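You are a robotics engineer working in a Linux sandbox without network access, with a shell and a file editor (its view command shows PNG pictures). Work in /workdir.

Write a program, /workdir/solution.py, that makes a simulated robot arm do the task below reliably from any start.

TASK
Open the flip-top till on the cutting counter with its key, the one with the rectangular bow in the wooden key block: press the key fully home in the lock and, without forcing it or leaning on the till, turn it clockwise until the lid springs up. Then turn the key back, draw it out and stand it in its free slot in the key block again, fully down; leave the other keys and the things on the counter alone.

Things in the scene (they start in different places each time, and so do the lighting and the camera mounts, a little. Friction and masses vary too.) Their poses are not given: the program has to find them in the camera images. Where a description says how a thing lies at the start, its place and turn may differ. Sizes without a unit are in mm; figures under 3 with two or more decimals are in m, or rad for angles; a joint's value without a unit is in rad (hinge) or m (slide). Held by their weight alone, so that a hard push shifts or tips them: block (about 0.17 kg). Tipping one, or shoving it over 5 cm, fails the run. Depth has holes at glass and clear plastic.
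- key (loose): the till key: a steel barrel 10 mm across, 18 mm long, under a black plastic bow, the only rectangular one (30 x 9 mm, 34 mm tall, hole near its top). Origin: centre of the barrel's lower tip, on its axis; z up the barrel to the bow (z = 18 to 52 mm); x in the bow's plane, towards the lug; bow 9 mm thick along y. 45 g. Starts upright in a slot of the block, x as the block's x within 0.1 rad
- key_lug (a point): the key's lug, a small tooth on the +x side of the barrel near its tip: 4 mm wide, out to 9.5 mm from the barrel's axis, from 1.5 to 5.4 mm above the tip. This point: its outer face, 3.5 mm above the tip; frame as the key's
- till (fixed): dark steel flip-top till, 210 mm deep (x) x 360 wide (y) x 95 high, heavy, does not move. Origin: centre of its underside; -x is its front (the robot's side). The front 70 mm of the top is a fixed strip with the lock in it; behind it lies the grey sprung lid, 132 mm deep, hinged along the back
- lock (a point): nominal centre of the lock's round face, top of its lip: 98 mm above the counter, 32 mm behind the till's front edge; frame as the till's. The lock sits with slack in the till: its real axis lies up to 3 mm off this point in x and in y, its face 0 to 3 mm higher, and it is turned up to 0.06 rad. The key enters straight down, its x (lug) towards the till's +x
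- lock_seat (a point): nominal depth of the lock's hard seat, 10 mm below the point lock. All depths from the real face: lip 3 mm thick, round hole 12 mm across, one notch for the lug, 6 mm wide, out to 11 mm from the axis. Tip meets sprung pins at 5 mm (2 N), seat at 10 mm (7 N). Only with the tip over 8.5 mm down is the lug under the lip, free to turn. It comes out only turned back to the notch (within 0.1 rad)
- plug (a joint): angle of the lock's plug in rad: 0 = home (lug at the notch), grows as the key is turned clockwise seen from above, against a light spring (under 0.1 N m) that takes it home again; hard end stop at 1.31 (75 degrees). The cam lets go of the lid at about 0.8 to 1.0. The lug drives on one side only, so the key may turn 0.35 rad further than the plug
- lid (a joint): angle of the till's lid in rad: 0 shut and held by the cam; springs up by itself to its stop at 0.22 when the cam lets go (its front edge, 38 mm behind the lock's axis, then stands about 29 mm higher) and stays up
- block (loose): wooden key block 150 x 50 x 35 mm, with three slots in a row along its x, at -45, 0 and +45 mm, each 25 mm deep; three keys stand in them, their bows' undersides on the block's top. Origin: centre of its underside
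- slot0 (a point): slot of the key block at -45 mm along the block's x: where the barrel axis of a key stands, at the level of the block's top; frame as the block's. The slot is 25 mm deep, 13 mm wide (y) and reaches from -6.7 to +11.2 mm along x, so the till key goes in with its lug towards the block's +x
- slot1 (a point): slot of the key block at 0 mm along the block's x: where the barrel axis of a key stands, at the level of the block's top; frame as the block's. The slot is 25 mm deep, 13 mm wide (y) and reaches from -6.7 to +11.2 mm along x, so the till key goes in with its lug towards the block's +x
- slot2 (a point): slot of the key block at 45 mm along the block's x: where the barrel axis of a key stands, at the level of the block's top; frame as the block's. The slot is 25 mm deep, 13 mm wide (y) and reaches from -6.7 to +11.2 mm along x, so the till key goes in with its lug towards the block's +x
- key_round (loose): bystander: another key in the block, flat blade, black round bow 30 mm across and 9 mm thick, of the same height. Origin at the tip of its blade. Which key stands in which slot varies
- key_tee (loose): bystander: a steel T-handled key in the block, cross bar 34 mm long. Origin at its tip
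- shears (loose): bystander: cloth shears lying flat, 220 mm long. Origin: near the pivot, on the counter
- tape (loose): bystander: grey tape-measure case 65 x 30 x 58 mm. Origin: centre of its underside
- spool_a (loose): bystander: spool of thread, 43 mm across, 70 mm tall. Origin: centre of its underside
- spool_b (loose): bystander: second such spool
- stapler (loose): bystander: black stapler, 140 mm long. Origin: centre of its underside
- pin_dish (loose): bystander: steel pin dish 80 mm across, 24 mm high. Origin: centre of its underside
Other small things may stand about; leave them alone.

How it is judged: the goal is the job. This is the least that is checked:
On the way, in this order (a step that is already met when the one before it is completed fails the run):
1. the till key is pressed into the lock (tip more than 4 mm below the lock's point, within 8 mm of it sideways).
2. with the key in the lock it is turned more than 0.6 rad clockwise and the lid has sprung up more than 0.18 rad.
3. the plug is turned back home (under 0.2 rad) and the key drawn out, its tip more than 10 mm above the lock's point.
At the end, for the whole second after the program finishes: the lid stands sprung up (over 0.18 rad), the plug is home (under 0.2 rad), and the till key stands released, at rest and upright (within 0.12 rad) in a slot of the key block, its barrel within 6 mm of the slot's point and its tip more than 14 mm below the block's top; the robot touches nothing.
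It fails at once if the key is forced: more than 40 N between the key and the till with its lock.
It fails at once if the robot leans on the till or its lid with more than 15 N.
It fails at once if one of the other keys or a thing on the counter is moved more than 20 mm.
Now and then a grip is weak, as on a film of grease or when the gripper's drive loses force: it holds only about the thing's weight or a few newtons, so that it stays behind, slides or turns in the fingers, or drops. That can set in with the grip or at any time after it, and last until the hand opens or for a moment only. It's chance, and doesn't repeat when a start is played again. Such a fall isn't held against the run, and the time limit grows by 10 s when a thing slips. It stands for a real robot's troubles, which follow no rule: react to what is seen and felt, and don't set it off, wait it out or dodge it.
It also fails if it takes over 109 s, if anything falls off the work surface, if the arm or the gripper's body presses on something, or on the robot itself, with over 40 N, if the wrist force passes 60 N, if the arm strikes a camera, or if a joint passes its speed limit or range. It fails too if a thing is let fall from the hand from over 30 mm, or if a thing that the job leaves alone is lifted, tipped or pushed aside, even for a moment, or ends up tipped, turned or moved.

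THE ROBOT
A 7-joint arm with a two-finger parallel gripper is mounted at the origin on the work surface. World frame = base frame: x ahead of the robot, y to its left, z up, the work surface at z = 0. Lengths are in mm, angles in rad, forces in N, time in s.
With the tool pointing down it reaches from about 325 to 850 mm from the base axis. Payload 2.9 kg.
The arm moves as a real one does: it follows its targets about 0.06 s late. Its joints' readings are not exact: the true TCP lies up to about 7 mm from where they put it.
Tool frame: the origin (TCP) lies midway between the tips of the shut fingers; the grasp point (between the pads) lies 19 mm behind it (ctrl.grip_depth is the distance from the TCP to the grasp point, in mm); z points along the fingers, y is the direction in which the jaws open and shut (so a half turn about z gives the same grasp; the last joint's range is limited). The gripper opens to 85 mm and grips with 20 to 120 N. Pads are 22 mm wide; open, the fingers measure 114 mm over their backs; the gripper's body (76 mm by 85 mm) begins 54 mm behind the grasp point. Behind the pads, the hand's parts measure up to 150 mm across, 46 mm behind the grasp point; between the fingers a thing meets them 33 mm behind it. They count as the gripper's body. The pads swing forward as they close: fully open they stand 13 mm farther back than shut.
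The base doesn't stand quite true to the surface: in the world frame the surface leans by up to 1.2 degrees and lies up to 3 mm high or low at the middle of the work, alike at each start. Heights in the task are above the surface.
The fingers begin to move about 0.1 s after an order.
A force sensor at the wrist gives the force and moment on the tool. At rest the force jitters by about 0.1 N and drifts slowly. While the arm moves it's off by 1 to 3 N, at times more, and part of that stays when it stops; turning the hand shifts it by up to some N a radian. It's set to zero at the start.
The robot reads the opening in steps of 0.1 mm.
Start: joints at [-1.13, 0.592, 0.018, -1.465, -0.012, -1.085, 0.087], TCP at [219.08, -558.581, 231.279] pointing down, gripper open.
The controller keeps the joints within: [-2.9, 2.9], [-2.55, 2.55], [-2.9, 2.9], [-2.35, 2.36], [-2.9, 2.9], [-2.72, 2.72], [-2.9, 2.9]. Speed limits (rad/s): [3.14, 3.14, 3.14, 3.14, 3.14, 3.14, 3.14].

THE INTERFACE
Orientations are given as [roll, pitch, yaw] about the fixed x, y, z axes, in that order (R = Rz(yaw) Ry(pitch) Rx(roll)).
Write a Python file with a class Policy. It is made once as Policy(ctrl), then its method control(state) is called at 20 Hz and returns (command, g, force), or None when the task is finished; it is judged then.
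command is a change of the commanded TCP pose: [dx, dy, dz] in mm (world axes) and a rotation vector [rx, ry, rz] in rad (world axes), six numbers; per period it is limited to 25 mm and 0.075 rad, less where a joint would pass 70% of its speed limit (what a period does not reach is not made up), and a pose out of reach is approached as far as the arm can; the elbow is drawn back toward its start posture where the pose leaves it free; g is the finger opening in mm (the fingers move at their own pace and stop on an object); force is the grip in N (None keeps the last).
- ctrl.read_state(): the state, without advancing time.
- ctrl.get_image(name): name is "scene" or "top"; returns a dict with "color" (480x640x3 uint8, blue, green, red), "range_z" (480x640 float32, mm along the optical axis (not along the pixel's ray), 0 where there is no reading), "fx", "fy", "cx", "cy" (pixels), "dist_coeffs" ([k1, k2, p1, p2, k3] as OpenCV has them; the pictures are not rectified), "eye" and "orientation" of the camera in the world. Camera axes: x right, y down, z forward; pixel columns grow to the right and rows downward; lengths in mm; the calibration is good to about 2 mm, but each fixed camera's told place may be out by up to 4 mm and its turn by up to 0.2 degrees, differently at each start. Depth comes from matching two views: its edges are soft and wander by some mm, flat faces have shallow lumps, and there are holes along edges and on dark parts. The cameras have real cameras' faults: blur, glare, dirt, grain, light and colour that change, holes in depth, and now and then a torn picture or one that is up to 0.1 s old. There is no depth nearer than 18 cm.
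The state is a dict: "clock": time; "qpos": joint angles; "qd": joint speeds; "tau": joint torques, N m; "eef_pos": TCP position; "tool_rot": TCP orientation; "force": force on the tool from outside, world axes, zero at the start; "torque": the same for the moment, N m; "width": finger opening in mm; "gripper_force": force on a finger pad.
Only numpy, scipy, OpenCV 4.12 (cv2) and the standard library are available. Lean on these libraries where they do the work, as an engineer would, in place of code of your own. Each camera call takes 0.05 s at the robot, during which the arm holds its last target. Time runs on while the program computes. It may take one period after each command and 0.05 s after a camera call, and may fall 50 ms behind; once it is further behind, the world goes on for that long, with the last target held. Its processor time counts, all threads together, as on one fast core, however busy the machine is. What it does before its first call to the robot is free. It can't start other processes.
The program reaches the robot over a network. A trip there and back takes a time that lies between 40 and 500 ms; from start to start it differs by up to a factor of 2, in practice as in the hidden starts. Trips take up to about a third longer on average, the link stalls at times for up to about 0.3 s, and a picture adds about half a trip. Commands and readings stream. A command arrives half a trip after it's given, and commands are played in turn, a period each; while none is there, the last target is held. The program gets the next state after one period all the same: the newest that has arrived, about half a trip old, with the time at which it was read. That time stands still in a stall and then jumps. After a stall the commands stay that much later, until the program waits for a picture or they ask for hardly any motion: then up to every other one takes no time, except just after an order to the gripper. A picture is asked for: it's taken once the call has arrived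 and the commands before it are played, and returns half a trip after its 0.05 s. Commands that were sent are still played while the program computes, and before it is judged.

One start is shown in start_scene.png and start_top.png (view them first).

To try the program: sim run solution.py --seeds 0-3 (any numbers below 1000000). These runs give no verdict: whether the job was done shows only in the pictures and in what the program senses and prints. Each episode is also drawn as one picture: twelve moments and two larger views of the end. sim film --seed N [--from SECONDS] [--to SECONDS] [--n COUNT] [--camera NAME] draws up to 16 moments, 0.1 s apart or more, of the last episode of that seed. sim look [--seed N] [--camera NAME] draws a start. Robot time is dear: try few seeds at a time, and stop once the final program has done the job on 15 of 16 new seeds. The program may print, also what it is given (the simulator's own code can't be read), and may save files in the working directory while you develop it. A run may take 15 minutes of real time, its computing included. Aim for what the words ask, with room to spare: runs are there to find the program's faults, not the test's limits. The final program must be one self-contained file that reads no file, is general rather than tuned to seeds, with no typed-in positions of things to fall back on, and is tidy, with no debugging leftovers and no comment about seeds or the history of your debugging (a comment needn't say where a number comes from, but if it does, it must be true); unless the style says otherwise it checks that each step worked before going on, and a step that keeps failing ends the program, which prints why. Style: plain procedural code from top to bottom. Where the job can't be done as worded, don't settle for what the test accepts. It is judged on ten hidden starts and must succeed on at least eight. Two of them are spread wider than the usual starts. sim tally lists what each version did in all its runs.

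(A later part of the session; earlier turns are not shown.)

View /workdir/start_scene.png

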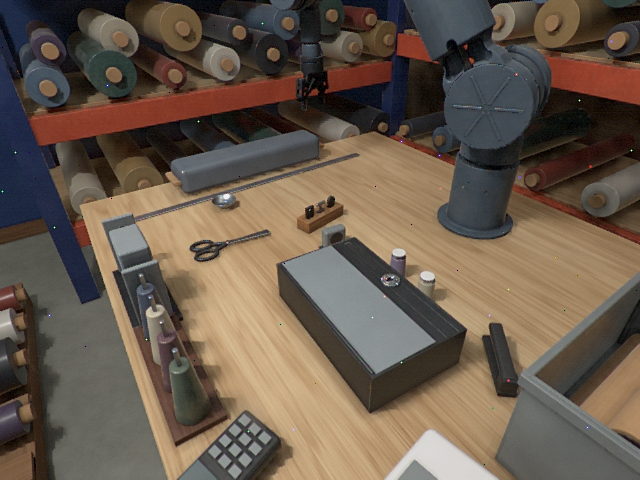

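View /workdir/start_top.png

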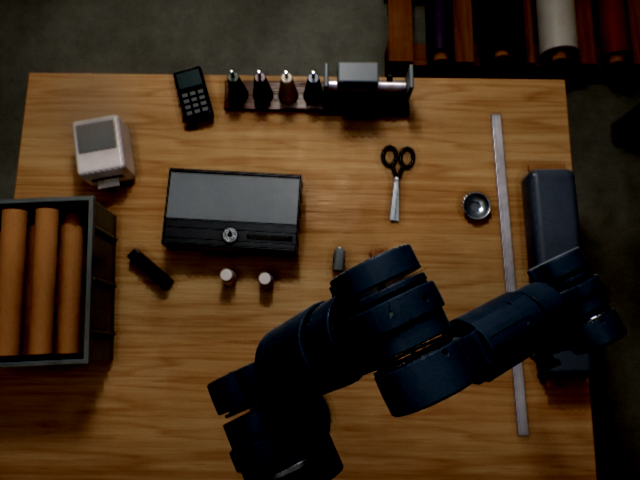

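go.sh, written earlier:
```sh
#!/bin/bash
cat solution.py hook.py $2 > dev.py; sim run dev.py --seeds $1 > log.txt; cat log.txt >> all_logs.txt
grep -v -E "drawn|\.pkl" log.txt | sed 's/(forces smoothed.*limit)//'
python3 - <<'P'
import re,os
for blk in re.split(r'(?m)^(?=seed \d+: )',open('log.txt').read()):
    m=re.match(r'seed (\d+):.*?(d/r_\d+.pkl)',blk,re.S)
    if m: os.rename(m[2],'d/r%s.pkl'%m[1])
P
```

```bash
cd /workdir && cat -n solution.py | sed -n 1,520p
```

```bash
cd /workdir && cat -n solution.py | sed -n '521,1200p'
```

```bash
cd /workdir && cat go.sh hook.py sm.py ms4.py ed.py; nproc
```

```text
     1	"""Open the flip-top till with its key and stand the key back in the key block.
     2	
     3	Lengths are in mm, angles in rad, forces in N.  Every step that takes robot time
     4	is a generator that yields one command per control period.
     5	"""
     6	import itertools
     7	from collections import deque
     8	from types import SimpleNamespace
     9	
    10	import cv2
    11	import numpy as np
    12	from scipy.optimize import least_squares
    13	from scipy.spatial.transform import Rotation
    14	from scipy.special import expit
    15	
    16	PERIOD = 0.05
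    17	LAST_TRY = 85.0                       # s; later there is no time to take the key once more
    18	START_TCP = np.array([219.08, -558.581, 231.279])   # the controller's first target
    19	TOOL_DOWN = np.diag([1.0, -1.0, -1.0])  # between the tool's axes and the hand's axes, whose z points up
    20	WRIST_LENGTH = 359.0                  # from the TCP to the axis of joint 6
    21	CONTACT_STIFFNESS = 45.0              # N/mm, against the TCP's reading
    22	SERVO_STIFFNESS = np.array([4.0, 4.0, 19.0])   # N/mm, against the TCP's target
    23	OPENING = 36.0                        # of the fingers around the bow
    24	OPEN_SETBACK = 1.1                    # of the fingertips at that opening
    25	TRAVEL_Z = 185.0                      # of the TCP between the block and the till
    26	CREEP = 4.0                           # mm/s, towards a contact
    27	GIVE = 0.3                            # mm that the target leads the arm for each N still missing
    28	BLEED = 0.4                           # pixels that a light ground eats into the outline of the black hand
    29	BLOCK_BIAS = 2.5                      # the block's fitted outline lies about this much too near the camera
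    30	GRIP_FORCE = 60.0
    31	GRIP_HEIGHT = 25.0                    # of the fingertips above the key's tip
    32	
    33	BLOCK_SIZE = np.array([150.0, 50.0, 35.0])
    34	SLOTS = (-45.0, 0.0, 45.0)
    35	BOW_BOTTOM, BOW_MIDDLE, BOW_TOP = 18.0, 35.0, 52.0   # above the key's tip
    36	TILL_SIZE = np.array([210.0, 360.0, 95.0])
    37	LOCK_POINT = np.array([-73.0, 0.0, 99.5])   # middle of the slack, in the till's frame
    38	LOCK_RADIUS = 19.0
    39	PIN_DEPTH, LIP_DEPTH, TURN_DEPTH, SEAT_DEPTH = 5.0, 8.6, 9.4, 10.0   # of the tip below the lock's face
    40	HOME_FORCE = 11.0
    41	PIN_FORCE = 5.5                       # at TURN_DEPTH
    42	TORQUE_LIMIT = 0.22                   # N m
    43	
    44	
    45	class StepFailed(Exception):
    46	    """A step has failed for good; the message says why."""
    47	
    48	
    49	class KeySlipped(StepFailed):
    50	    """The key is still in the fingers, but no longer firmly."""
    51	
    52	
    53	# ---------------------------------------------------------------- geometry
    54	
    55	def unit(v):
    56	    return v / np.linalg.norm(v)
    57	
    58	
    59	def wrap(angle, period=2 * np.pi):
    60	    return (angle + period / 2) % period - period / 2
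    61	
    62	
    63	def upright(up, yaw):
    64	    """Axes of a thing that stands on the counter, turned by yaw."""
    65	    y = unit(np.cross(up, [np.cos(yaw), np.sin(yaw), 0.0]))
    66	    return np.column_stack([np.cross(y, up), y, up])
    67	
    68	
    69	def box(xs, ys, zs):
    70	    return np.array(list(itertools.product(xs, ys, zs)), float)
    71	
    72	
    73	def cylinder(radius, zs):
    74	    a = np.linspace(0, 2 * np.pi, 20, endpoint=False)
    75	    return np.vstack([np.column_stack([radius * np.cos(a), radius * np.sin(a), np.full(20, z)])
    76	                      for z in zs])
    77	
    78	
    79	# ---------------------------------------------------------------- cameras
    80	
    81	def merge_shots(shots):
    82	    """One view from several pictures of a still scene: less grain, no torn rows."""
    83	    first = shots[0]
    84	    depths = np.array([s["range_z"] for s in shots])
    85	    return SimpleNamespace(
    86	        color=np.median([s["color"] for s in shots], axis=0).astype(np.float32),
    87	        depth=depths.sum(0) / np.maximum((depths > 0).sum(0), 1),
    88	        matrix=np.array([[first["fx"], 0, first["cx"]], [0, first["fy"], first["cy"]], [0, 0, 1]]),
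    89	        distortion=np.array(first["dist_coeffs"], float),
    90	        eye=np.array(first["eye"], float),
    91	        axes=Rotation.from_euler("xyz", first["orientation"]).as_matrix())
    92	
    93	
    94	def project(view, points):
    95	    local = (np.reshape(points, (-1, 3)) - view.eye) @ view.axes
    96	    return cv2.projectPoints(local, np.zeros(3), np.zeros(3), view.matrix, view.distortion)[0][:, 0]
    97	
    98	
    99	def point_cloud(view):
   100	    rows, cols = np.indices(view.depth.shape, dtype=np.float32)
   101	    flat = cv2.undistortPoints(np.dstack([cols, rows]).reshape(-1, 1, 2), view.matrix, view.distortion)
   102	    rays = np.dstack([flat.reshape(*rows.shape, 2), np.ones_like(rows)])
   103	    return (rays * view.depth[..., None]) @ view.axes.T + view.eye
   104	
   105	
   106	def across_ray(view, point):
   107	    """Two directions square to the line of sight: a level one, and one that points upward."""
   108	    ray = unit(point - view.eye)
   109	    side = unit(np.cross(ray, [0.0, 0.0, 1.0]))
   110	    return np.array([side, np.cross(side, ray)])
   111	
   112	
   113	def depth_inside(view, points, pixels):
   114	    """How far (in pixels) each pixel lies inside the outline of a convex solid."""
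   115	    corners = project(view, points)
   116	    corners = corners[cv2.convexHull(corners.astype(np.float32), returnPoints=False)[:, 0]]
   117	    edges = np.roll(corners, -1, axis=0) - corners
   118	    normals = edges[:, ::-1] * [-1, 1] / np.linalg.norm(edges, axis=1, keepdims=True)
   119	    return (normals @ pixels.T - (corners * normals).sum(1)[:, None]).min(0)
   120	
   121	
   122	def pixels_around(view, points, margin, inner=np.inf):
   123	    """The pixels from `margin` outside a solid's outline to `inner` inside it."""
   124	    corners = project(view, points)
   125	    size = view.depth.shape[::-1]
   126	    low = np.clip(corners.min(0) - margin, 0, size).astype(int)
   127	    high = np.clip(corners.max(0) + margin + 2, 0, size).astype(int)
   128	    pixels = np.mgrid[low[0]:high[0], low[1]:high[1]].reshape(2, -1).T
   129	    inside = depth_inside(view, points, pixels)
   130	    return pixels[(inside > -margin) & (inside < inner)]
   131	
   132	
   133	def paint_error(view, pixels, solids, blur, backdrop=None, bleed=0.0):
   134	    """Paint convex solids back to front, each in its best-fitting colour; return what is left over.
   135	
   136	    `solids` holds (name, points); solids of one name share a colour, and the name None cuts a hole.
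   137	    The ground is the picture `backdrop` if there is one, else a smooth ramp.
   138	    `bleed` is how far (in pixels) a bright ground eats into the outlines.
   139	    """
   140	    seen = view.color[pixels[:, 1], pixels[:, 0]].astype(float)
   141	    shares = {None: np.ones(len(pixels))}
   142	    for name, points in solids:
   143	        cover = expit((depth_inside(view, points, pixels) - bleed) / blur)
   144	        shares = {other: share * (1 - cover) for other, share in shares.items()}
   145	        shares[name] = shares.get(name, 0) + cover
   146	    if backdrop is None:
   147	        ground = (pixels - pixels.mean(0)) / pixels.std(0)
   148	    else:
   149	        ground = backdrop.color[pixels[:, 1], pixels[:, 0]] / 100
   150	    basis = np.column_stack([*shares.values(), ground * shares[None][:, None]])
   151	    colours = np.linalg.solve(basis.T @ basis + 1e-3 * np.eye(basis.shape[1]), basis.T @ seen)
   152	    return (basis @ colours - seen).ravel()
   153	
   154	
   155	def fit_solids(view, pixels, model, start, scale, blurs, backdrop=None, bleed=0.0):
   156	    """Fit the parameters of model(parameters) -> solids to a view; return them and the RMS error."""
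   157	    params = np.array(start, float)
   158	    for blur in blurs:
   159	        fit = least_squares(
   160	            lambda change: paint_error(view, pixels, model(params + change * scale), blur, backdrop, bleed),
   161	            np.zeros(len(params)), loss="soft_l1", f_scale=20, max_nfev=15, ftol=1e-4)
   162	        params = params + fit.x * scale
   163	    return params, np.sqrt(np.mean(fit.fun ** 2))
   164	
   165	
   166	def placed(solids, origin, axes):
   167	    return [(name, origin + points @ axes.T) for name, points in solids]
   168	
   169	
   170	# ---------------------------------------------------------------- shapes, as the cameras see them
   171	
   172	BOW = box((-15, 15), (-4.5, 4.5), (BOW_BOTTOM, BOW_TOP))
   173	HELD_KEY = [("barrel", cylinder(5, (0, BOW_BOTTOM))), ("lug", box((4, 9.5), (-2, 2), (1.5, 5.4))), ("black", BOW)]
   174	KEY_HEADS = {
   175	    "till": [("bow", BOW), ("eyelet", box((-3.5, 3.5), (0,), (39.5, 44.5)))],
   176	    "round": [("bow", cylinder(15, (-4.5, 4.5))[:, [0, 2, 1]] + [0, 0, 37]),
   177	              ("bow", box((-12, 12), (-4.5, 4.5), (BOW_BOTTOM, 28)))],
   178	    "tee": [("stem", cylinder(4, (BOW_BOTTOM, 46))), ("collar", box((-12, 12), (-4, 4), (BOW_BOTTOM, 22))),
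   179	            ("bar", box((-17, 17), (-3, 3), (45, 51)))],
   180	}
   181	LOCK_FACE = [("rim", cylinder(LOCK_RADIUS, (-4.5, 0))), ("face", cylinder(LOCK_RADIUS, (0,))),
   182	             ("hole", cylinder(5, (0,))), ("hole", box((0, 10), (-2, 2), (0,)))]
   183	
   184	
   185	def visible_faces(view, size, origin, axes):
   186	    """The faces of a box on the counter that are turned to the camera, in the box's frame."""
   187	    x, y, z = size[0] / 2, size[1] / 2, size[2]
   188	    sx, sy = np.sign((view.eye - origin) @ axes)[:2]
   189	    return [("side", box((-x, x), (-y, y), (0, z))), ("end", box((sx * x,), (-y, y), (0, z))),
   190	            ("top", box((-x, x), (-y, y), (z,)))]
   191	
   192	
   193	# ---------------------------------------------------------------- finding things
   194	
   195	def fit_counter(cloud):
   196	    """The counter as z = plane @ (x, y, 1), from the points within the arm's reach."""
   197	    points = cloud[::3, ::3].reshape(-1, 3)
   198	    points = points[(points[:, 0] > 150) & (np.hypot(*points[:, :2].T) < 900) & (abs(points[:, 2]) < 35)]
   199	    terms = np.column_stack([points[:, :2], np.ones(len(points))])
   200	    return least_squares(lambda plane: terms @ plane - points[:, 2], np.zeros(3), jac=lambda _: terms.copy(),
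   201	                         loss="cauchy", f_scale=2.5, x_scale="jac").x
   202	
   203	
   204	def on_plane(plane, xy):
   205	    return np.array([xy[0], xy[1], plane @ [xy[0], xy[1], 1]])
   206	
   207	
   208	def find_boxes(cloud, plane, size, low, high):
   209	    """Raised patches like a box of this size, best match first, as (centre, yaw of the long side)."""
   210	    height = cloud[..., 2] - cloud[..., :2] @ plane[:2] - plane[2]
   211	    raised = (height > low) & (height < high)
   212	    mask = cv2.morphologyEx(raised.astype(np.uint8), cv2.MORPH_CLOSE, np.ones((3, 3)))
   213	    mask = cv2.morphologyEx(mask, cv2.MORPH_OPEN, np.ones((5, 5)))
   214	    count, labels, stats, _ = cv2.connectedComponentsWithStats(mask)
   215	    found = []
   216	    for label in range(1, count):
   217	        if stats[label, cv2.CC_STAT_AREA] < 200:
   218	            continue
   219	        patch = (labels == label) & raised
   220	        centre, sides, degrees = cv2.minAreaRect(cloud[patch][:, :2].astype(np.float32))
   221	        yaw = np.radians(degrees + 90 * (sides[0] < sides[1]))
   222	        measured = np.array([max(sides), min(sides), np.median(height[patch])])
   223	        mismatch = np.linalg.norm(measured / [max(size[:2]), min(size[:2]), size[2]] - 1)
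   224	        if mismatch < 0.6 and 250 < np.hypot(*centre) < 950:
   225	            found.append((mismatch, centre, yaw))
   226	    return [(np.array(centre), yaw) for _, centre, yaw in sorted(found)]
   227	
   228	
   229	def fit_till(view, plane, up, centre, yaw):
   230	    """Refine the till's origin and yaw from its outline and its lid."""
   231	    origin, axes = on_plane(plane, centre), upright(up, yaw)
   232	    lid = box((-35, 97), (-174, 174), (TILL_SIZE[2],))
   233	    solids = visible_faces(view, TILL_SIZE, origin, axes) + [("lid", lid)]
   234	    pixels = np.unique(np.vstack([pixels_around(view, points, 6, 6)
   235	                                  for _, points in placed(solids[-2:], origin, axes)]), axis=0)[::3]
   236	    pose, _ = fit_solids(view, pixels, lambda p: placed(solids, on_plane(plane, p), upright(up, p[2])),
   237	                         [*centre, yaw], [4, 4, 0.02], (1.2, 0.4))
   238	    return on_plane(plane, pose), pose[2]
   239	
   240	
   241	def best_shift(view, pixels, solids, directions, reach, backdrop=None, bleed=0.0):
   242	    """Shift along two directions that lays the solids best on the picture: a grid search, then a fit."""
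   243	    def model(shift):
   244	        return placed(solids, np.dot(shift, directions), np.eye(3))
   245	    grid = itertools.product(np.arange(-reach, reach + 1, 4.0), repeat=2)
   246	    start = min(grid, key=lambda shift: np.sum(paint_error(view, pixels, model(shift), 0.6, backdrop) ** 2))
   247	    return fit_solids(view, pixels, model, start, 2.0, (0.5, 0.25), backdrop, bleed)[0] @ directions
   248	
   249	
   250	def fit_lock(view, centre, axes):
   251	    """Refine the centre of the lock's face."""
   252	    for margin, reach in ((17, 12), (7, 0)):
   253	        pixels = pixels_around(view, centre + cylinder(LOCK_RADIUS + margin, (-2,)), 0)
   254	        shift = best_shift(view, pixels, placed(LOCK_FACE, centre, axes), axes.T[:2], reach)
   255	        centre = centre + shift
   256	    return centre
   257	
   258	
   259	def key_heads(order):
   260	    return [(name, points + [slot, 0, BLOCK_SIZE[2] - BOW_BOTTOM])
   261	            for kind, slot in zip(order, SLOTS) for name, points in KEY_HEADS.get(kind, [])]
   262	
   263	
   264	def fit_block(view, plane, up, centre, yaw):
   265	    """Fit the block and its keys; return (share of the error that the keys leave, pose, the keys' order)."""
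   266	    origin, axes = on_plane(plane, centre), upright(up, yaw)
   267	    body = visible_faces(view, BLOCK_SIZE, origin, axes)
   268	    heads = [(slot, BOW + [slot, 0, BLOCK_SIZE[2] - BOW_BOTTOM]) for slot in SLOTS]
   269	    rough = placed(body + heads, origin, axes)
   270	    outline = np.vstack([points for _, points in rough])
   271	    shift = best_shift(view, pixels_around(view, outline, 6), rough, across_ray(view, origin), 12)
   272	    ray = origin + shift - view.eye
   273	    shift -= ray * (shift @ up) / (ray @ up)
   274	    pixels = pixels_around(view, outline + shift, 3)
   275	    fits = []
   276	    for order in itertools.permutations(KEY_HEADS):
   277	        solids = body + key_heads(order)
   278	        pose, error = fit_solids(view, pixels, lambda p: placed(solids, on_plane(plane, p), upright(up, p[2])),
   279	                                 [*(origin + shift)[:2], yaw], [2, 2, 0.03], (0.3,), bleed=0.25)
   280	        fits.append((error, order, pose))
   281	    error, order, pose = min(fits, key=lambda fit: fit[0])
   282	    bare = paint_error(view, pixels, placed(body, on_plane(plane, pose), upright(up, pose[2])), 0.3, bleed=0.25)
   283	    return error / np.sqrt(np.mean(bare ** 2)), pose, order
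   284	
   285	
   286	def survey(top, side):
   287	    """Find the counter, the lock and the till key's slot, as the scene camera places them."""
   288	    cloud = point_cloud(top)
   289	    top_plane = fit_counter(cloud)
   290	    plane = (top_plane + fit_counter(point_cloud(side))) / 2
   291	    up = unit(np.array([-plane[0], -plane[1], 1.0]))
   292	
   293	    tills = find_boxes(cloud, top_plane, TILL_SIZE, 75, 125)
   294	    if not tills:
   295	        return None
   296	    centre, yaw = tills[0]
   297	    plane[2] -= 0.7 * on_plane(plane, (centre[0], -100))[2]
   298	    till, till_yaw = fit_till(top, plane, up, centre, wrap(yaw + np.pi / 2, np.pi))
   299	    till_axes = upright(up, till_yaw)
   300	    lock = fit_lock(side, fit_lock(top, till + till_axes @ LOCK_POINT, till_axes), till_axes)
   301	
   302	    for centre, yaw in find_boxes(cloud, top_plane, BLOCK_SIZE, 20, 85)[:5]:
   303	        unexplained, pose, order = fit_block(side, plane, up, centre, wrap(yaw, np.pi))
   304	        if unexplained < 0.78:
   305	            break
   306	    else:
   307	        return None
   308	    block_axes = upright(up, pose[2])
   309	    slot = on_plane(plane, pose) + block_axes @ [SLOTS[order.index("till")], 0, BLOCK_SIZE[2]]
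   310	    slot += BLOCK_BIAS * np.cross(up, across_ray(side, slot)[0])
   311	    # A site's `error` is what must be added to the arm's reading there to get what the camera sees.
   312	    return SimpleNamespace(
   313	        backdrop=side, plane=plane, up=up, opened=False,
   314	        lock=SimpleNamespace(point=lock, axes=till_axes, error=np.zeros(3), centre=np.zeros(2)),
   315	        slot=SimpleNamespace(point=slot, axes=block_axes, error=np.zeros(3), centre=np.zeros(2)))
   316	
   317	
   318	def finger(side, width):
   319	    """One finger in the hand's axes, its tip at z = 0."""
   320	    def slab(half_width, profile):
   321	        return np.array([(x, side * (width / 2 + y), z) for x in (-half_width, half_width) for y, z in profile])
   322	    return [("black", slab(10.3, ((-13.8, 44.3), (12.6, 35.3), (49, 60), (2, 75)))),
   323	            ("black", slab(9.65, ((0, 0), (8, 1.2), (11, 37.5), (0, 37.5))))]
   324	
   325	
   326	def hand_solids(view, tips, hold=None):
   327	    """The fingers, with their tips at `tips`, and the key between them if it has a hold."""
   328	    near = np.sign((view.eye - tips) @ view.hand[:, 1])
   329	    key = [] if hold is None else placed(HELD_KEY, *key_in_hand(hold))
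   330	    return placed(finger(-near, view.width) + key + finger(near, view.width), tips, view.hand)
   331	
   332	
   333	def fit_open_hand(view, backdrop):
   334	    """Where the camera sees the open fingers, less where the arm reads them."""
   335	    tips = view.tcp + view.hand[:, 2] * OPEN_SETBACK
   336	    error = np.zeros(3)
   337	    for margin, reach in ((6, 12), (3, 0)):
   338	        outline = tips + error + box((-11, 11), (-25, 25), (0, 20)) @ view.hand.T
   339	        error = error + best_shift(view, pixels_around(view, outline, margin), hand_solids(view, tips + error),
   340	                                   across_ray(view, tips), reach, backdrop, BLEED)
   341	    return error
   342	
   343	
   344	def fit_held_key(views, backdrop, error, error_doubt, hold, hold_doubt):
   345	    """Refit the arm's error and the key's hold, each within its doubt; return them and the fit's cost."""
   346	    across = across_ray(backdrop, views[0].tcp)
   347	    doubt = np.array([error_doubt, error_doubt, *hold_doubt, 0.15])
   348	
   349	    def solids(view, p):
   350	        return hand_solids(view, view.tcp + error + p[:2] @ across, hold + p[2:5])
   351	
   352	    def around(view, p, margin):
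   353	        outline = view.tcp + error + p[:2] @ across + box((-18, 18), (-10, 10), (-30, 30)) @ view.hand.T
   354	        return pixels_around(view, outline, margin)
   355	
   356	    def misfit(scaled, blur):
   357	        p = scaled * doubt
   358	        painted = [paint_error(view, pixels, solids(view, p), blur, backdrop, BLEED + p[5])
   359	                   for view, pixels in zip(views, windows)]
   360	        return np.concatenate([*painted, np.repeat(4 * scaled, 100)])   # spread thin, past the robust loss
   361	
   362	    start = np.zeros(6)
   363	    start[:2] = across @ best_shift(views[0], around(views[0], start, 5), solids(views[0], start), across, 8, backdrop)
   364	    windows = [around(view, start, 3) for view in views]
   365	    scaled = start / doubt
   366	    for blur in (0.8, 0.22):
   367	        fit = least_squares(misfit, scaled, args=(blur,), loss="soft_l1", f_scale=20, max_nfev=15, ftol=1e-4)
   368	        scaled = fit.x
   369	    p = scaled * doubt
   370	    return error + p[:2] @ across, hold + p[2:5], fit.cost
   371	
   372	
   373	def clear_spot(backdrop, site):
   374	    """A place over a site where the camera sees the held key against a light, even ground."""
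   375	    grey = backdrop.color.mean(axis=2)
   376	    side = across_ray(backdrop, site.point)[0] @ site.axes
   377	
   378	    def merit(tip):
   379	        outline = site.point + (tip + box((-15, 15), (-11, 11), (0, 50))) @ site.axes.T
   380	        cols, rows = pixels_around(backdrop, outline, 3).T
   381	        shades = grey[rows, cols]
   382	        return np.log(max(shades.mean() - 1.5 * shades.std(), 1)) - np.linalg.norm(tip) / 150
   383	
   384	    return max((shift * side + [0, 0, height] for shift in range(-60, 61, 20) for height in range(50, 121, 14)),
   385	               key=merit)
   386	
   387	
   388	def key_stands_in_slot(view, scene):
   389	    """Whether the till key's bow shows where it did at the start."""
   390	    head = placed(KEY_HEADS["till"], scene.slot.point - BOW_BOTTOM * scene.up, scene.slot.axes)
   391	    pixels = pixels_around(view, head[0][1], 3)
   392	    across = across_ray(view, scene.slot.point)
   393	    shifts, contrasts = [], []
   394	    for picture in (scene.backdrop, view):
   395	        shifts.append(best_shift(picture, pixels, head, across, 4))
   396	        inside = depth_inside(picture, head[0][1] + shifts[-1], pixels)
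   397	        grey = picture.color[pixels[:, 1], pixels[:, 0]].mean(axis=1)
   398	        contrasts.append(1 - np.median(grey[inside > 1]) / np.median(grey[inside < -1]))
   399	    return np.linalg.norm(shifts[1] - shifts[0]) < 5 and contrasts[1] > 0.5 * contrasts[0]
   400	
   401	
   402	def lid_rise(view, scene):
   403	    """How far the front half of the lid stands above where it lay at the start."""
   404	    spots = box(np.linspace(55, 90, 6), np.linspace(-150, 150, 25), (0,))
   405	    cols, rows = np.round(project(view, scene.lock.point + spots @ scene.lock.axes.T)).astype(int).T
   406	    seen = (view.depth[rows, cols] > 0) & (scene.backdrop.depth[rows, cols] > 0)
   407	    moved = (point_cloud(view) - point_cloud(scene.backdrop))[rows, cols]
   408	    return np.median(moved[seen] @ scene.up)
   409	
   410	
   411	# ---------------------------------------------------------------- moving and sensing
   412	
   413	def turned(axis, angle):
   414	    return Rotation.from_rotvec(np.multiply(axis, angle)).as_matrix()
   415	
   416	
   417	def key_in_hand(hold):
   418	    """The key's tip and axes in the hand's axes.  A hold is the bow's centre (x, z) and its tilt."""
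   419	    turn = turned([0, 1, 0], hold[2])
   420	    return np.array([hold[0], 0, hold[1]]) - turn[:, 2] * BOW_MIDDLE, turn
   421	
   422	
   423	def hand_pose(state):
   424	    return np.array(state["eef_pos"]), Rotation.from_euler("xyz", state["tool_rot"]).as_matrix() @ TOOL_DOWN
   425	
   426	
   427	def tip_of(robot, tcp, hand):
   428	    """The tip of the held key, or of the open fingers if there is none."""
   429	    return tcp + hand @ ([0, 0, OPEN_SETBACK] if robot.hold is None else key_in_hand(robot.hold)[0])
   430	
   431	
   432	def tip_in(robot, site):
   433	    """Where the tip is now, in the site's frame."""
   434	    return (tip_of(robot, *hand_pose(robot.state)) + site.error - site.point) @ site.axes
   435	
   436	
   437	def target_in(robot, site):
   438	    """Where the tip has been sent, in the site's frame."""
   439	    return (tip_of(robot, robot.tcp, robot.hand) + site.error - site.point) @ site.axes
   440	
   441	
   442	def pose_for(robot, site, tip, yaw=0.0):
   443	    """The hand's pose that brings the tip to a place in the site's frame, with the key upright."""
   444	    hand = site.axes @ turned([0, 0, 1], yaw)
   445	    if robot.hold is not None:
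   446	        hand = hand @ key_in_hand(robot.hold)[1].T
   447	    return site.point - site.error + site.axes @ tip - tip_of(robot, 0, hand), hand
   448	
   449	
   450	def force_in(robot, site):
   451	    return (robot.state["force"] - robot.zero[:3]) @ site.axes
   452	
   453	
   454	def has_key(robot):
   455	    return 5 < robot.state["width"] < 12
   456	
   457	
   458	def tare(robot):
   459	    robot.zero = np.mean(robot.recent, axis=0)
   460	
   461	
   462	def step(robot, tcp, hand):
   463	    """Command a pose for one period."""
   464	    turn = Rotation.from_matrix(hand @ robot.hand.T).as_rotvec()
   465	    command = [*(tcp - robot.tcp), *turn]
   466	    robot.tcp, robot.hand = tcp, hand
   467	    yield command, robot.opening, GRIP_FORCE
   468	    robot.recent.append([*robot.state["force"], *robot.state["torque"]])
   469	    if robot.hold is not None and robot.state["gripper_force"] < GRIP_FORCE / 2:
   470	        robot.weak = True
   471	
   472	
   473	def pause(robot, seconds):
   474	    for _ in range(round(seconds / PERIOD)):
   475	        yield from step(robot, robot.tcp, robot.hand)
   476	
   477	
   478	def ease(seconds):
   479	    """A smooth rise from 0 to 1, a value for each period."""
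   480	    s = np.linspace(0, 1, int(np.ceil(seconds / PERIOD)) + 1)[1:]
   481	    return s ** 3 * (10 - 15 * s + 6 * s ** 2)
   482	
   483	
   484	def move(robot, tcp, hand):
   485	    start_tcp, start_hand = robot.tcp, robot.hand
   486	    turn = Rotation.from_matrix(hand @ start_hand.T).as_rotvec()
   487	    way = np.linalg.norm(tcp - start_tcp)
   488	    for s in ease(max(way / 240, np.sqrt(way / 150), np.linalg.norm(turn) / 0.7, 0.2)):
   489	        yield from step(robot, start_tcp + s * (tcp - start_tcp), turned(turn, s) @ start_hand)
   490	
   491	
   492	def go(robot, site, tip, yaw=0.0):
   493	    yield from move(robot, *pose_for(robot, site, tip, yaw))
   494	
   495	
   496	def rise(robot, site, height):
   497	    """Go straight up until the tip is at a height over the site."""
   498	    yield from move(robot, robot.tcp + (height - target_in(robot, site)[2]) * site.axes[:, 2], robot.hand)
   499	
   500	
   501	def travel(robot, site, tip, yaw=0.0):
   502	    """Go to a place over a site, by a path that clears the things on the counter."""
   503	    tcp, hand = pose_for(robot, site, tip, yaw)
   504	    if np.linalg.norm((tcp - robot.tcp)[:2]) > 70:
   505	        if robot.tcp[2] < TRAVEL_Z:
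   506	            yield from move(robot, np.array([*robot.tcp[:2], TRAVEL_Z]), robot.hand)
   507	        if tcp[2] < TRAVEL_Z - 20:
   508	            yield from move(robot, np.array([*tcp[:2], TRAVEL_Z]), hand)
   509	    yield from move(robot, tcp, hand)
   510	
   511	
   512	def set_fingers(robot, opening):
   513	    """Order an opening and wait until the fingers have come to rest."""
   514	    robot.opening = opening
   515	    yield from pause(robot, 0.6)
   516	    for _ in range(10):
   517	        before = robot.state
   518	        yield from pause(robot, 0.15)
   519	        if robot.state["clock"] > before["clock"] + 0.08 and abs(robot.state["width"] - before["width"]) < 0.2:
   520	            return
```

```text
   521	
   522	
   523	def look(robot, camera="scene", count=1):
   524	    view = merge_shots([robot.ctrl.get_image(camera) for _ in range(count)])
   525	    robot.state = robot.ctrl.read_state()
   526	    view.tcp, view.hand = hand_pose(robot.state)
   527	    view.width = robot.state["width"]
   528	    return view
   529	
   530	
   531	def look_at_hand(robot):
   532	    """Two views during which the arm stood still, so that they go with its readings."""
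   533	    yield from pause(robot, 0.7)
   534	    views = []
   535	    while len(views) < 4 and sum(moved < 0.5 for moved, _ in views) < 2:
   536	        before = robot.state["eef_pos"]
   537	        view = look(robot)
   538	        views.append((np.linalg.norm(view.tcp - before), view))
   539	    return [view for _, view in sorted(views, key=lambda pair: pair[0])[:2]]
   540	
   541	
   542	def advance(robot, site, height, push, speed=CREEP):
   543	    """The tip's next target height on its way down, until it meets the force `push`.
   544	
   545	    The target leads the arm only as far as the missing force warrants, so a late reading does no harm.
   546	    """
   547	    felt = force_in(robot, site)[2]
   548	    lead = tip_in(robot, site)[2] - height
   549	    return height - np.clip(GIVE * (push - felt) - lead, -0.2 if felt > push / 2 else 0, speed * PERIOD)
   550	
   551	
   552	def is_sliding(trail, least):
   553	    """Whether a trail of (height, load) ends in a light load that has set in and lasted while the hand sank."""
   554	    heights, loads = np.array(trail).T
   555	    last = heights < heights[-1] + 1.3
   556	    return last.sum() >= 6 and np.sort(loads[last])[1] > max(np.median(loads[~last][-12:]), 0) + least
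   557	
   558	
   559	def poke(robot, site, aim, floor, yaw=0.0, doubt=0.0):
   560	    """Lower the tip at `aim` (x, y) until it hits something or gets down to `floor`; return its place.
   561	
   562	    Joints that stand still stick, so the tip slows to a creep without stopping.  Unless there is
   563	    `doubt` (mm) about the site's height, it also comes in on a slant that keeps all joints moving.
   564	    """
   565	    outward = unit(site.point * [1, 1, 0])
   566	    slope = ((0.25 * outward - 0.6 * np.cross([0, 0, 1], outward)) @ site.axes)[:2] * (doubt == 0)
   567	
   568	    def path(height):
   569	        return [*(aim + slope * max(height - 0.6, 0)), height]
   570	
   571	    slow_from = 2.5 + doubt
   572	    height, speed = slow_from + 12, CREEP
   573	    yield from go(robot, site, path(height), yaw)
   574	    while height > slow_from:
   575	        speed = min(speed + 10, CREEP + 2.5 * (height - slow_from))
   576	        height -= speed * PERIOD
   577	        yield from step(robot, *pose_for(robot, site, path(height), yaw))
   578	    tare(robot)
   579	    trail = [(np.inf, 0.0)] * 8
   580	    for _ in range(round(12 / PERIOD)):
   581	        here, felt = tip_in(robot, site), force_in(robot, site)
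   582	        load = felt[2] - 0.5 * max(np.hypot(*felt[:2]) - 0.5, 0)   # less the friction on a wall
   583	        if load > 3.5 or felt[2] > 5.5:
   584	            return here + [0, 0, felt[2] / CONTACT_STIFFNESS]
   585	        if here[2] < floor:
   586	            break
   587	        if robot.fresh:
   588	            trail.append((here[2], load))
   589	        if robot.hold is not None and (abs(here[2]) < 4 or robot.weak) and is_sliding(trail, 0.6 if robot.weak else 1):
   590	            robot.weak = True
   591	            if here[2] < -12:
   592	                break
   593	            yield from rise(robot, site, 15)
   594	            raise KeySlipped("the key gives way in the fingers")
   595	        height = advance(robot, site, height, 8, np.interp(-here[2], (4, 6, 11, 14), (CREEP, 7, 7, 3)))
   596	        yield from step(robot, *pose_for(robot, site, path(height), yaw))
   597	    return here
   598	
   599	
   600	def settle_error(site, ray, height):
   601	    """The camera can't tell an error along its ray to the hand; a touch at `height` over the site does."""
   602	    site.error = site.error - ray * height / (ray @ site.axes[:, 2])
   603	
   604	
   605	def next_aim(misses, spread, clearance):
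   606	    """The likeliest place of a hole, given where the tip has missed it.
   607	
   608	    The rows of `spread` are the axes of the doubt about its place.
   609	    """
   610	    grid = np.mgrid[-6:6.1:0.2, -6:6.1:0.2].transpose(1, 2, 0)
   611	    odds = (1 + np.sum((grid @ np.linalg.inv(spread)) ** 2, axis=2) / 5) ** -3.5
   612	    for miss in misses:
   613	        odds *= 1 - 0.93 * expit((clearance - np.linalg.norm(grid - miss, axis=2)) / 0.12)
   614	    odds = cv2.GaussianBlur(odds, (0, 0), 0.5 * clearance / 0.2)
   615	    return grid[np.unravel_index(odds.argmax(), odds.shape)]
   616	
   617	
   618	def start_steering(robot, site):
   619	    """The memory of `steer`, for a key that has just got into the lock."""
   620	    target = target_in(robot, site)
   621	    return SimpleNamespace(sent=deque([target] * 8, maxlen=8), slack=np.zeros(3), centre=tip_in(robot, site)[:2])
   622	
   623	
   624	def steer(robot, site, memory, height, push, yaw):
   625	    """Keep the key's tip in the hole at a height, pressing with `push`, for one period.
   626	
   627	    In contact the arm stays some mm off its target, by an amount that changes whenever a joint
   628	    reverses.  That slack is estimated against the target of one delay ago, and taken off the next.
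   629	    """
   630	    if robot.fresh:
   631	        felt = force_in(robot, site)
   632	        unloaded = tip_in(robot, site) - felt / SERVO_STIFFNESS
   633	        memory.slack += [0.065, 0.065, 0.15] * (np.clip(unloaded - memory.sent[0], -8, 8) - memory.slack)
   634	        memory.slack[2] = min(memory.slack[2], 0)   # a stuck arm that is sent deep lunges when it comes free
   635	        memory.centre += 0.03 * PERIOD * (felt[:2] - np.clip(felt[:2], -5, 5))
   636	    target = np.array([*memory.centre, height - push / SERVO_STIFFNESS[2]]) - memory.slack
   637	    memory.sent.append(target)
   638	    yield from step(robot, *pose_for(robot, site, target, yaw))
   639	
   640	
   641	# ---------------------------------------------------------------- the steps of the job
   642	
   643	def find_things(robot):
   644	    """Swing the arm out of the top camera's way and survey the counter."""
   645	    for swing in (-0.5, -0.25, -0.1):
   646	        yield from move(robot, turned([0, 0, 1], swing) @ robot.tcp, robot.hand)
   647	        scene = survey(look(robot, "top", 2), look(robot, "scene", 3))
   648	        if scene:
   649	            return scene
   650	    raise StepFailed("the till or the key block is not to be seen")
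   651	
   652	
   653	def align_with_block(robot, scene):
   654	    """Learn the arm's error at the block: look at the fingers, then touch the block's top with them."""
   655	    slot = scene.slot
   656	    robot.opening = OPENING
   657	    yield from travel(robot, slot, [0, 0, 65])
   658	    views = yield from look_at_hand(robot)
   659	    slot.error = np.mean([fit_open_hand(view, scene.backdrop) for view in views], axis=0)
   660	    ray = robot.tcp - scene.backdrop.eye
   661	    touch = yield from poke(robot, slot, np.zeros(2), -12, doubt=6)
   662	    if touch[2] < -12:
   663	        raise StepFailed("the fingers did not find the block's top")
   664	    settle_error(slot, ray, touch[2])
   665	    scene.lock.error = slot.error
   666	
   667	
   668	def grip_key(robot, site, tip, yaw=0.0):
   669	    """Grip the key that stands with its tip at a place in the site's frame."""
   670	    for _ in range(3):
   671	        if robot.opening < OPENING:
   672	            yield from set_fingers(robot, OPENING)
   673	        robot.hold = None
   674	        yield from go(robot, site, np.add(tip, [0, 0, GRIP_HEIGHT + OPEN_SETBACK]), yaw)
   675	        yield from pause(robot, 0.3)
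   676	        yield from set_fingers(robot, 0)
   677	        x, _, z = tip - tip_in(robot, site)
   678	        robot.hold = np.array([x, z + OPEN_SETBACK + BOW_MIDDLE, 0.0])
   679	        robot.weak = False
   680	        if has_key(robot) and robot.state["gripper_force"] > GRIP_FORCE / 2:
   681	            return
   682	    raise StepFailed("the fingers get no firm grip on the key")
   683	
   684	
   685	def take_key(robot, scene):
   686	    """Grip the key and ease it out of its slot: a brisk start would swing the hand and drag the block."""
   687	    slot = scene.slot
   688	    for _ in range(4):
   689	        yield from grip_key(robot, slot, [*slot.centre, -BOW_BOTTOM])
   690	        x, y, height = target_in(robot, slot)
   691	        while height < 2 and not (robot.weak and height < -8):
   692	            risen = max(tip_in(robot, slot)[2] + BOW_BOTTOM - 2, 0)
   693	            height += (3.5 + 2 * risen) * PERIOD
   694	            yield from step(robot, *pose_for(robot, slot, [x, y, height]))
   695	        if height >= 2:
   696	            yield from rise(robot, slot, 50)
   697	            yield from pause(robot, 0.15)
   698	            if has_key(robot):
   699	                return
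   700	            if not key_stands_in_slot(look(robot, count=2), scene):
   701	                raise StepFailed("the key has fallen from the fingers")
   702	    raise StepFailed("the key stays behind in the block")
   703	
   704	
   705	def see_key(robot, scene, site, error_doubt):
   706	    """Carry the key to where it shows well near a site; return the arm's error there and the key's hold.
   707	
   708	    Marks the grip as weak if the key has moved in the fingers.
   709	    """
   710	    x, y, _ = (scene.backdrop.eye - site.point) @ site.axes
   711	    askew = wrap(np.arctan2(x, y), np.pi)   # seen too near edge on, the bow is hidden by the fingers
   712	    yield from travel(robot, site, clear_spot(scene.backdrop, site), np.clip(askew, -0.58, 0.58) - askew)
   713	    views = yield from look_at_hand(robot)
   714	    if not has_key(robot):
   715	        raise StepFailed("the key has fallen from the fingers")
   716	    firm, loose = [fit_held_key(views, scene.backdrop, site.error, error_doubt, robot.hold, hold_doubt)
   717	                   for hold_doubt in ((1.5, 0.5, 0.003), (6, 6, 0.3))]
   718	    moved = np.linalg.norm((loose[1] - firm[1]) * [1, 1, BOW_MIDDLE])
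   719	    if (moved > 2.5 and loose[2] < 0.88 * firm[2]) or abs(firm[1][0] - robot.hold[0]) > 6:
   720	        robot.weak = True
   721	    return (loose if robot.weak else firm)[:2]
   722	
   723	
   724	def find_lock_face(robot, scene):
   725	    """Learn the arm's error at the lock: look at the key, then touch the face beside the hole."""
   726	    lock = scene.lock
   727	    lock.error, hold = yield from see_key(robot, scene, lock, 4.0)
   728	    if robot.weak:
   729	        robot.hold = hold
   730	        raise KeySlipped("the grip on the key is weak")
   731	    # The slot is where the key came from, so a truer hold also tells its place more truly.
   732	    scene.slot.error = scene.slot.error - (hold[0] - robot.hold[0]) * scene.slot.axes[:, 0]
   733	    robot.hold = hold
   734	    ray = robot.tcp - scene.backdrop.eye
   735	    beside = 7 * across_ray(scene.backdrop, lock.point)[0] @ lock.axes
   736	    touch = yield from poke(robot, lock, beside[:2], -8, doubt=3)
   737	    if touch[2] < -8:
   738	        yield from rise(robot, lock, 15)
   739	        raise KeySlipped("the key did not meet the lock's face")
   740	    settle_error(lock, ray, touch[2])
   741	
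   742	
   743	def enter_lock(robot, scene):
   744	    """Poke until barrel and lug pass the lip; return the key's yaw then."""
   745	    lock = scene.lock
   746	    x, y, _ = across_ray(scene.backdrop, lock.point)[0] @ lock.axes
   747	    spread = np.array([[0.7 * x, 0.7 * y], [-1.2 * y, 1.2 * x]])   # the camera is less sure along its view
   748	    misses, finds = np.zeros((0, 2)), []
   749	    yaws = itertools.cycle((0.07, -0.07, 0.0, 0.14, -0.14))
   750	    aim, yaw = lock.centre, 0.0
   751	    for _ in range(16):
   752	        if robot.weak:
   753	            yield from rise(robot, lock, 15)
   754	            raise KeySlipped("the grip on the key is weak")
   755	        stop = yield from poke(robot, lock, aim, -3.6, yaw)
   756	        if stop[2] < -1:
   757	            finds.append(stop[:2])
   758	            lock.centre = np.mean(finds, axis=0)
   759	            if stop[2] < -2.6:
   760	                return yaw
   761	            aim, yaw, spread = lock.centre, next(yaws), 0.4 * np.eye(2)   # the lug lies on the face
   762	        else:
   763	            misses = np.vstack([misses, stop[:2]])
   764	            aim = lock.centre + next_aim(misses - lock.centre, spread, 1.0)
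   765	        yield from rise(robot, lock, 5)
   766	    raise StepFailed("the key does not go into the lock")
   767	
   768	
   769	def press_home(robot, lock, yaw):
   770	    """Press the key through the sprung pins on to the hard seat; return whether it got there."""
   771	    x, y, height = target_in(robot, lock)
   772	    for _ in range(round(6 / PERIOD)):
   773	        depth, felt = -tip_in(robot, lock)[2], force_in(robot, lock)[2]
   774	        if depth > SEAT_DEPTH - 0.7 and felt > 9:
   775	            return True
   776	        if felt < depth - 6:   # 3 N short of what the pins push with
   777	            robot.weak = True
   778	        if robot.weak or (felt > 11 and depth < LIP_DEPTH):
   779	            break
   780	        height = advance(robot, lock, height, 13, CREEP if height > -8.5 else 1.4)
   781	        yield from step(robot, *pose_for(robot, lock, [x, y, height], yaw))
   782	    return False
   783	
   784	
   785	def turn_key(robot, lock, memory, start, end):
   786	    """Turn the key slowly; back off if it binds.  Returns the yaw reached.
   787	
   788	    The elbow swings out as the hand turns and is drawn back as it slows.  That reverses every joint,
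   789	    and the tip sinks until the shoulder comes free.  So the turn has a long run-out, and the lug
   790	    rides just under the lip, which leaves the tip room to sink.
   791	    """
   792	    if end < start:
   793	        seconds, speeds = 2 + (start - end) / 0.19, (0, 0.33, 1, 1, 0.55, 0.38, 0.38, 0.36, 0.34, 0.31, 0.05)
   794	    else:
   795	        seconds, speeds = 2 + (end - start) / 0.28, (0, 0.2, 0.7, 1, 1, 0.7, 0)
   796	    rates = np.interp(np.linspace(0, 1, round(seconds / PERIOD)), np.linspace(0, 1, len(speeds)), speeds)
   797	    yaw, bound, sunk = start, False, False
   798	    for share in np.cumsum(rates) / rates.sum():
   799	        torque = (robot.state["torque"] - robot.zero[3:]) @ lock.axes[:, 2] * np.sign(start - end)
   800	        bound = bound or torque > TORQUE_LIMIT
   801	        if not bound:
   802	            yaw = start + (end - start) * share
   803	        elif torque > TORQUE_LIMIT / 2:
   804	            yaw += 0.3 * PERIOD * np.sign(start - end)
   805	        else:
   806	            break
   807	        depth = np.interp(-yaw, (0.25, 0.8), (TURN_DEPTH, LIP_DEPTH))
   808	        push = np.interp(-yaw, (0.25, 0.8), (PIN_FORCE, PIN_FORCE / 2))
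   809	        # A tip that has sunk far is left on the seat until it rises: a higher target would tug it against the lip.
   810	        if not sunk and yaw < -0.85 and memory.sent[-1][2] > 2.2 - LIP_DEPTH:
   811	            sunk = True
   812	            memory.slack[2] -= SEAT_DEPTH - depth
   813	        elif tip_in(robot, lock)[2] > -9 and force_in(robot, lock)[2] < 1:
   814	            sunk = False
   815	            memory.slack[2] = 0
   816	        if sunk:
   817	            depth, push = SEAT_DEPTH, HOME_FORCE
   818	        yield from steer(robot, lock, memory, -depth, push, yaw)
   819	    if sunk:
   820	        memory.slack[2] += SEAT_DEPTH - LIP_DEPTH
   821	    return yaw
   822	
   823	
   824	def unlock(robot, scene, memory, home):
   825	    """Turn the key clockwise until the lid is up, and back; return whether the lid is up."""
   826	    yaw = home
   827	    for angle in (1.25, 1.42):
   828	        yaw = yield from turn_key(robot, scene.lock, memory, yaw, -angle)
   829	        opened = lid_rise(look(robot), scene) > 10
   830	        if opened:
   831	            break
   832	    yaw = yield from turn_key(robot, scene.lock, memory, yaw, home)
   833	    if abs(yaw - home) > 0.1:
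   834	        raise StepFailed("the key does not turn back")
   835	    return opened
   836	
   837	
   838	def draw_out(robot, lock, memory, home):
   839	    """Ease the key up through the lip, feeling for the notch if the lug catches."""
   840	    height, caught = tip_in(robot, lock)[2], 0.0
   841	    for _ in range(round(12 / PERIOD)):
   842	        here = tip_in(robot, lock)[2]
   843	        if here > -1.5:
   844	            yield from rise(robot, lock, 35)
   845	            yield from pause(robot, 0.3)
   846	            return
   847	        caught += PERIOD * (here < -7 and force_in(robot, lock)[2] < -2.5)
   848	        height = min(height + (7 if here < -7.5 else 11) * PERIOD, here + (2 if here < -7.5 else 6))
   849	        yield from steer(robot, lock, memory, height, np.interp(height, (-TURN_DEPTH, -8), (PIN_FORCE, 0)),
   850	                         home + 0.14 * np.sin(caught))
   851	    raise StepFailed("the key does not come out of the lock")
   852	
   853	
   854	def work_lock(robot, scene):
   855	    """Put the key in, open the lid and take the key out again."""
   856	    lock = scene.lock
   857	    yield from find_lock_face(robot, scene)
   858	    for _ in range(3):
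   859	        home = yield from enter_lock(robot, scene)
   860	        seated = yield from press_home(robot, lock, home)
   861	        memory = start_steering(robot, lock)
   862	        if seated:
   863	            scene.opened = yield from unlock(robot, scene, memory, home)
   864	        yield from draw_out(robot, lock, memory, home)
   865	        for _ in range(2):
   866	            if not has_key(robot):
   867	                yield from grip_key(robot, lock, [*lock.centre, -PIN_DEPTH], home)
   868	                yield from draw_out(robot, lock, start_steering(robot, lock), home)
   869	                robot.weak = True   # the key may have leaned in the lock
   870	        if not has_key(robot):
   871	            raise StepFailed("the key stays behind in the lock")
   872	        if scene.opened:
   873	            return
   874	    raise StepFailed("the lid does not open")
   875	
   876	
   877	def put_key_back(robot, scene):
   878	    """Stand the key in its slot and let go of it."""
   879	    slot = scene.slot
   880	    _, hold = yield from see_key(robot, scene, slot, 0.7)
   881	    if robot.weak:
   882	        robot.hold = hold
   883	    misses = np.zeros((0, 2))
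   884	    for _ in range(12):
   885	        aim = slot.centre + next_aim(misses - slot.centre, 1.2 * np.eye(2), 1.5)
   886	        try:
   887	            stop = yield from poke(robot, slot, aim, -BOW_BOTTOM - 3, doubt=3 if robot.weak else 0)
   888	        except KeySlipped:
   889	            stop = np.append(aim, 0)
   890	            _, robot.hold = yield from see_key(robot, scene, slot, 0.7)
   891	        else:
   892	            if stop[2] < -10:
   893	                slot.centre = stop[:2]
   894	                yield from set_fingers(robot, OPENING)
   895	                robot.hold = None
   896	                return
   897	            if stop[2] < -1 and not robot.weak:   # the barrel is in, but the lug lies beyond the slot's end
   898	                slot.centre = stop[:2] - [2, 0]
   899	            yield from rise(robot, slot, stop[2] + 6)
   900	        misses = np.vstack([misses, stop[:2]])
   901	    raise StepFailed("the key does not go into its slot")
   902	
   903	
   904	def job(robot):
   905	    scene = yield from find_things(robot)
   906	    yield from align_with_block(robot, scene)
   907	    for _ in range(4):
   908	        yield from take_key(robot, scene)
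   909	        try:
   910	            if not scene.opened and not robot.weak:
   911	                yield from work_lock(robot, scene)
   912	        except KeySlipped as reason:
   913	            print("Taking a new grip:", reason)
   914	        yield from put_key_back(robot, scene)
   915	        if scene.opened:
   916	            yield from rise(robot, scene.slot, 90)
   917	            yield from pause(robot, 0.2)
   918	            if any(key_stands_in_slot(look(robot), scene) for _ in range(2)):
   919	                print("The lid is up and the key stands in its slot.")
   920	                return
   921	        if robot.state["clock"] > LAST_TRY:
   922	            break
   923	    raise StepFailed("the key does not stand down in its slot" if scene.opened else "the lid does not open")
   924	
   925	
   926	def run(robot):
   927	    try:
   928	        yield from job(robot)
   929	    except StepFailed as reason:
   930	        print("Stopped:", reason)
   931	
   932	
   933	class Policy:
   934	    def __init__(self, ctrl):
   935	        state = ctrl.read_state()
   936	        self.robot = SimpleNamespace(
   937	            ctrl=ctrl, state=state, fresh=True,
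   938	            tcp=START_TCP, hand=turned([0, 0, 1], state["tool_rot"][2]), opening=85.0,
   939	            hold=None, weak=False, zero=np.zeros(6), recent=deque(maxlen=8))
   940	        self.commands = run(self.robot)
   941	
   942	    def control(self, state):
   943	        self.robot.fresh = state["clock"] > self.robot.state["clock"]
   944	        self.robot.state = state
   945	        return next(self.commands, None)
```

```text
#!/bin/bash
cat solution.py hook.py $2 > dev.py; sim run dev.py --seeds $1 > log.txt; cat log.txt >> all_logs.txt
grep -v -E "drawn|\.pkl" log.txt | sed 's/(forces smoothed.*limit)//'
python3 - <<'P'
import re,os
for blk in re.split(r'(?m)^(?=seed \d+: )',open('log.txt').read()):
    m=re.match(r'seed (\d+):.*?(d/r_\d+.pkl)',blk,re.S)
    if m: os.rename(m[2],'d/r%s.pkl'%m[1])
P


import pickle, inspect, traceback
np.set_printoptions(suppress=True,precision=2,linewidth=200,legacy='1.25')
D=dict(log=[],views=[],calls=[]); RB=[]
def fmt(x):
    if isinstance(x,(tuple,list)): return '('+', '.join(map(fmt,x))+')'
    if isinstance(x,SimpleNamespace): return 'ns'
    return '%.2f'%x if isinstance(x,float) else str(x)
def trace(n):
    f=globals().get(n)
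    if not f: return
    def done(a,r):
        rb=RB[0]; ex=''
        if n=='survey': D['scene']=r; ex='lock %s slot %s'%(r.lock.point,r.slot.point)
        if n in('rub_in','press_home','turn_key'): ex='tip %s F %s'%(tip_in(rb,a[1]),force_in(rb,a[1]))
        if n=='settle_error': ex=str(a[0].error)
        if 'scene' in D: D['calls'].append((n,rb.state['clock'],len(D['views']),None if rb.hold is None else rb.hold.copy(),D['scene'].slot.error.copy(),D['scene'].lock.error.copy()))
        print('%.1f %s %s %s'%(rb.state['clock'],n,fmt(r),ex))
    if inspect.isgeneratorfunction(f):
        def g(*a,**k):
            r=yield from f(*a,**k); done(a,r); return r
    else:
        def g(*a,**k):
            r=f(*a,**k); done(a,r); return r
    globals()[n]=g
for n in 'survey fit_held_key lid_rise poke settle_error rub_in press_home turn_key draw_out grip_key take_key feel_for_bow fit_standing_key find_fallen_key'.split(): trace(n)
_look=look
def look(*a,**k):
    v=_look(*a,**k); w=SimpleNamespace(**vars(v)); w.color=v.color.astype(np.uint8); w.depth=v.depth.astype(np.float32); w.t=RB[0].state['clock']; D['views'].append(w); return v
_P=Policy
class Policy(_P):
    def control(s,st):
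        RB[:]=[s.robot]
        try: c=_P.control(s,st)
        except Exception: print(traceback.format_exc()); c=None
        if c is not None and 'inject' in globals(): c=inject(s.robot,c)
        r=s.robot; tip=np.zeros(3)
        if 'scene' in D: tip=min((tip_in(r,x) for x in(D['scene'].lock,D['scene'].slot)),key=np.linalg.norm)
        D['log'].append((st,r.tcp,r.hand,tip,r.zero))
        if c is None or (st['clock']>107 and 'saved' not in D):
            D['saved']=1; fn='d/r_%d.pkl'%(D['views'][0].eye[0]*1000); pickle.dump(D,open(fn,'wb')); print(fn)
        return c
import re,sys
from t import *
for b in re.split(r'(?m)^(?=seed \d+: )',open('log.txt').read()):
    m=re.match(r'seed (\d+): (.*?)[,)]',b)
    if not m: continue
    pk=re.search(r"\{.*\}",b); seq=''.join({'poke':'p','grip_key':'G','take_key':'T ','press_home':'H','turn_key':'t','draw_out':'D '}.get(w,'') for w in re.findall(r'(?m)^ +[\d.]+ (\w+)',b))
    try:
        D=load(m[1]); L=[l for l in D['log'] if np.linalg.norm(l[1]-D['scene'].lock.point)<45]; F=np.array([l[0]['force']-l[4][:3] for l in L]); ex='lockF %.0f/%.0f'%(np.linalg.norm(F,axis=1).max(),F[:,2].min())
        w=np.array([l[0]['gripper_force']<35 and 8<l[0]['width']<9.6 for l in D['log']]); ex+=' weak@%s'%[round(D['log'][k][0]['clock']) for k in range(1,len(w)-1) if w[k] and w[k+1] and not w[k-1]]
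    except Exception as e: ex=''
    print(m[1],m[2],pk and pk[0],ex,seq,[x.strip()[:70] for x in re.findall(r'(?m)^ +[A-Z].*',b)])
from ms2 import *
N0=dict(K=(16,3),a=(.17,.04),al=(.07,.02),Kl=(3.5,.7),d0=(9.35,.15),d1=(8.7,.3),p1=(.3,.25),hi=(.35,.3),cap=(-5.5,.4),s1=(.4,.1),s2=(.8,.15),s4=(.75,.15),s5=(.45,.06),s7=(.38,.05),s9=(.3,.05),r0=(.25,.07),r1=(.8,.15),T=(.18,.015))
T0=open('solution.py').read()
def src(x):
    k=SimpleNamespace(**dict(zip(N0,map(float,x)))); t=T0
    for a,b in [('slack[2], 0.35)','slack[2],%s)'%k.hi),('[3.0, 3.0, 16.0]','[%s,%s,%s]'%(k.Kl,k.Kl,k.K)),('[0.07, 0.07, 0.17]','[%s,%s,%s]'%(abs(k.al),abs(k.al),k.a)),
      ('8.6, 9.4, 10.0','%s,%s,10.'%(k.d1,k.d0)),('1 - 0.8 * riding','1-%s*riding'%(1-k.p1)),('(0.25, 0.8), (0, 1)','(%s,%s),(0,1)'%(k.r0,max(k.r1,k.r0+.1))),
      ("    memory.sent.append(target)","    target[2]=min(target[2],max(%s,height+3))\n    memory.sent.append(target)"%k.cap),
      ('0.18, (0, 0.4, 0.7, 1, 0.8, 0.55, 0.4, 0.23, 0.21, 0.19, 0.05)',str(max(k.T,.16))+','+str([abs(v) for v in(0,k.s1,k.s2,1,k.s4,k.s5,(k.s5+k.s7)/2,k.s7,(k.s7+k.s9)/2,k.s9,.05)]))]:
        assert a in t,a; t=t.replace(a,b)
    return t
def peak(a):
    try:
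        l=sim(a); F=np.linalg.norm(l[:,1:4],axis=1); k=l[:,6].argmax(); mid=l[:,6]>5; i=np.arange(len(l))
        return F[~mid&(i<k)].max(),F[mid].max(),F[~mid&(i>k)].max()
    except Exception as e: return 60,60,60
if __name__=='__main__':
    m,s=np.array(list(N0.values())).T; rg=np.random.default_rng(0)
    with Pool(4) as p:
        for t in(T0,src(m)): print(np.percentile(p.map(peak,[(1000+n,t) for n in range(100)]),[50,90,100],axis=0).T.ravel())
        for g in range(14):
            X=m+s*rg.normal(size=(32,len(m))); X[0]=m
            R=np.array(p.map(peak,[(g*24+n,src(x)) for x in X for n in range(24)],chunksize=6)).reshape(32,24,3)
            c=(R**5).mean((1,2))**.2; E=X[np.argsort(c)[:8]]; s=.7*s+.3*np.sqrt(((E-m)**2).mean(0)); m=E.mean(0)
        print(dict(zip(N0,m.round(3).tolist()))); print(np.percentile(p.map(peak,[(1000+n,src(m)) for n in range(200)]),[50,90,100],axis=0).T.ravel())
import re
class Src:
    def __init__(s): s.t=open('solution.py').read()
    def rep(s,a,b):
        assert s.t.count(a)==1,(s.t.count(a),a); s.t=s.t.replace(a,b)
    def fn(s,name,new):
        m=re.search(r'(?ms)^def %s\(.*?\n\n\n'%name,s.t); s.t=s.t[:m.start()]+(new.strip('\n')+'\n\n\n' if new else '')+s.t[m.end():]
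    def save(s): open('solution.py','w').write(s.t)
4
```

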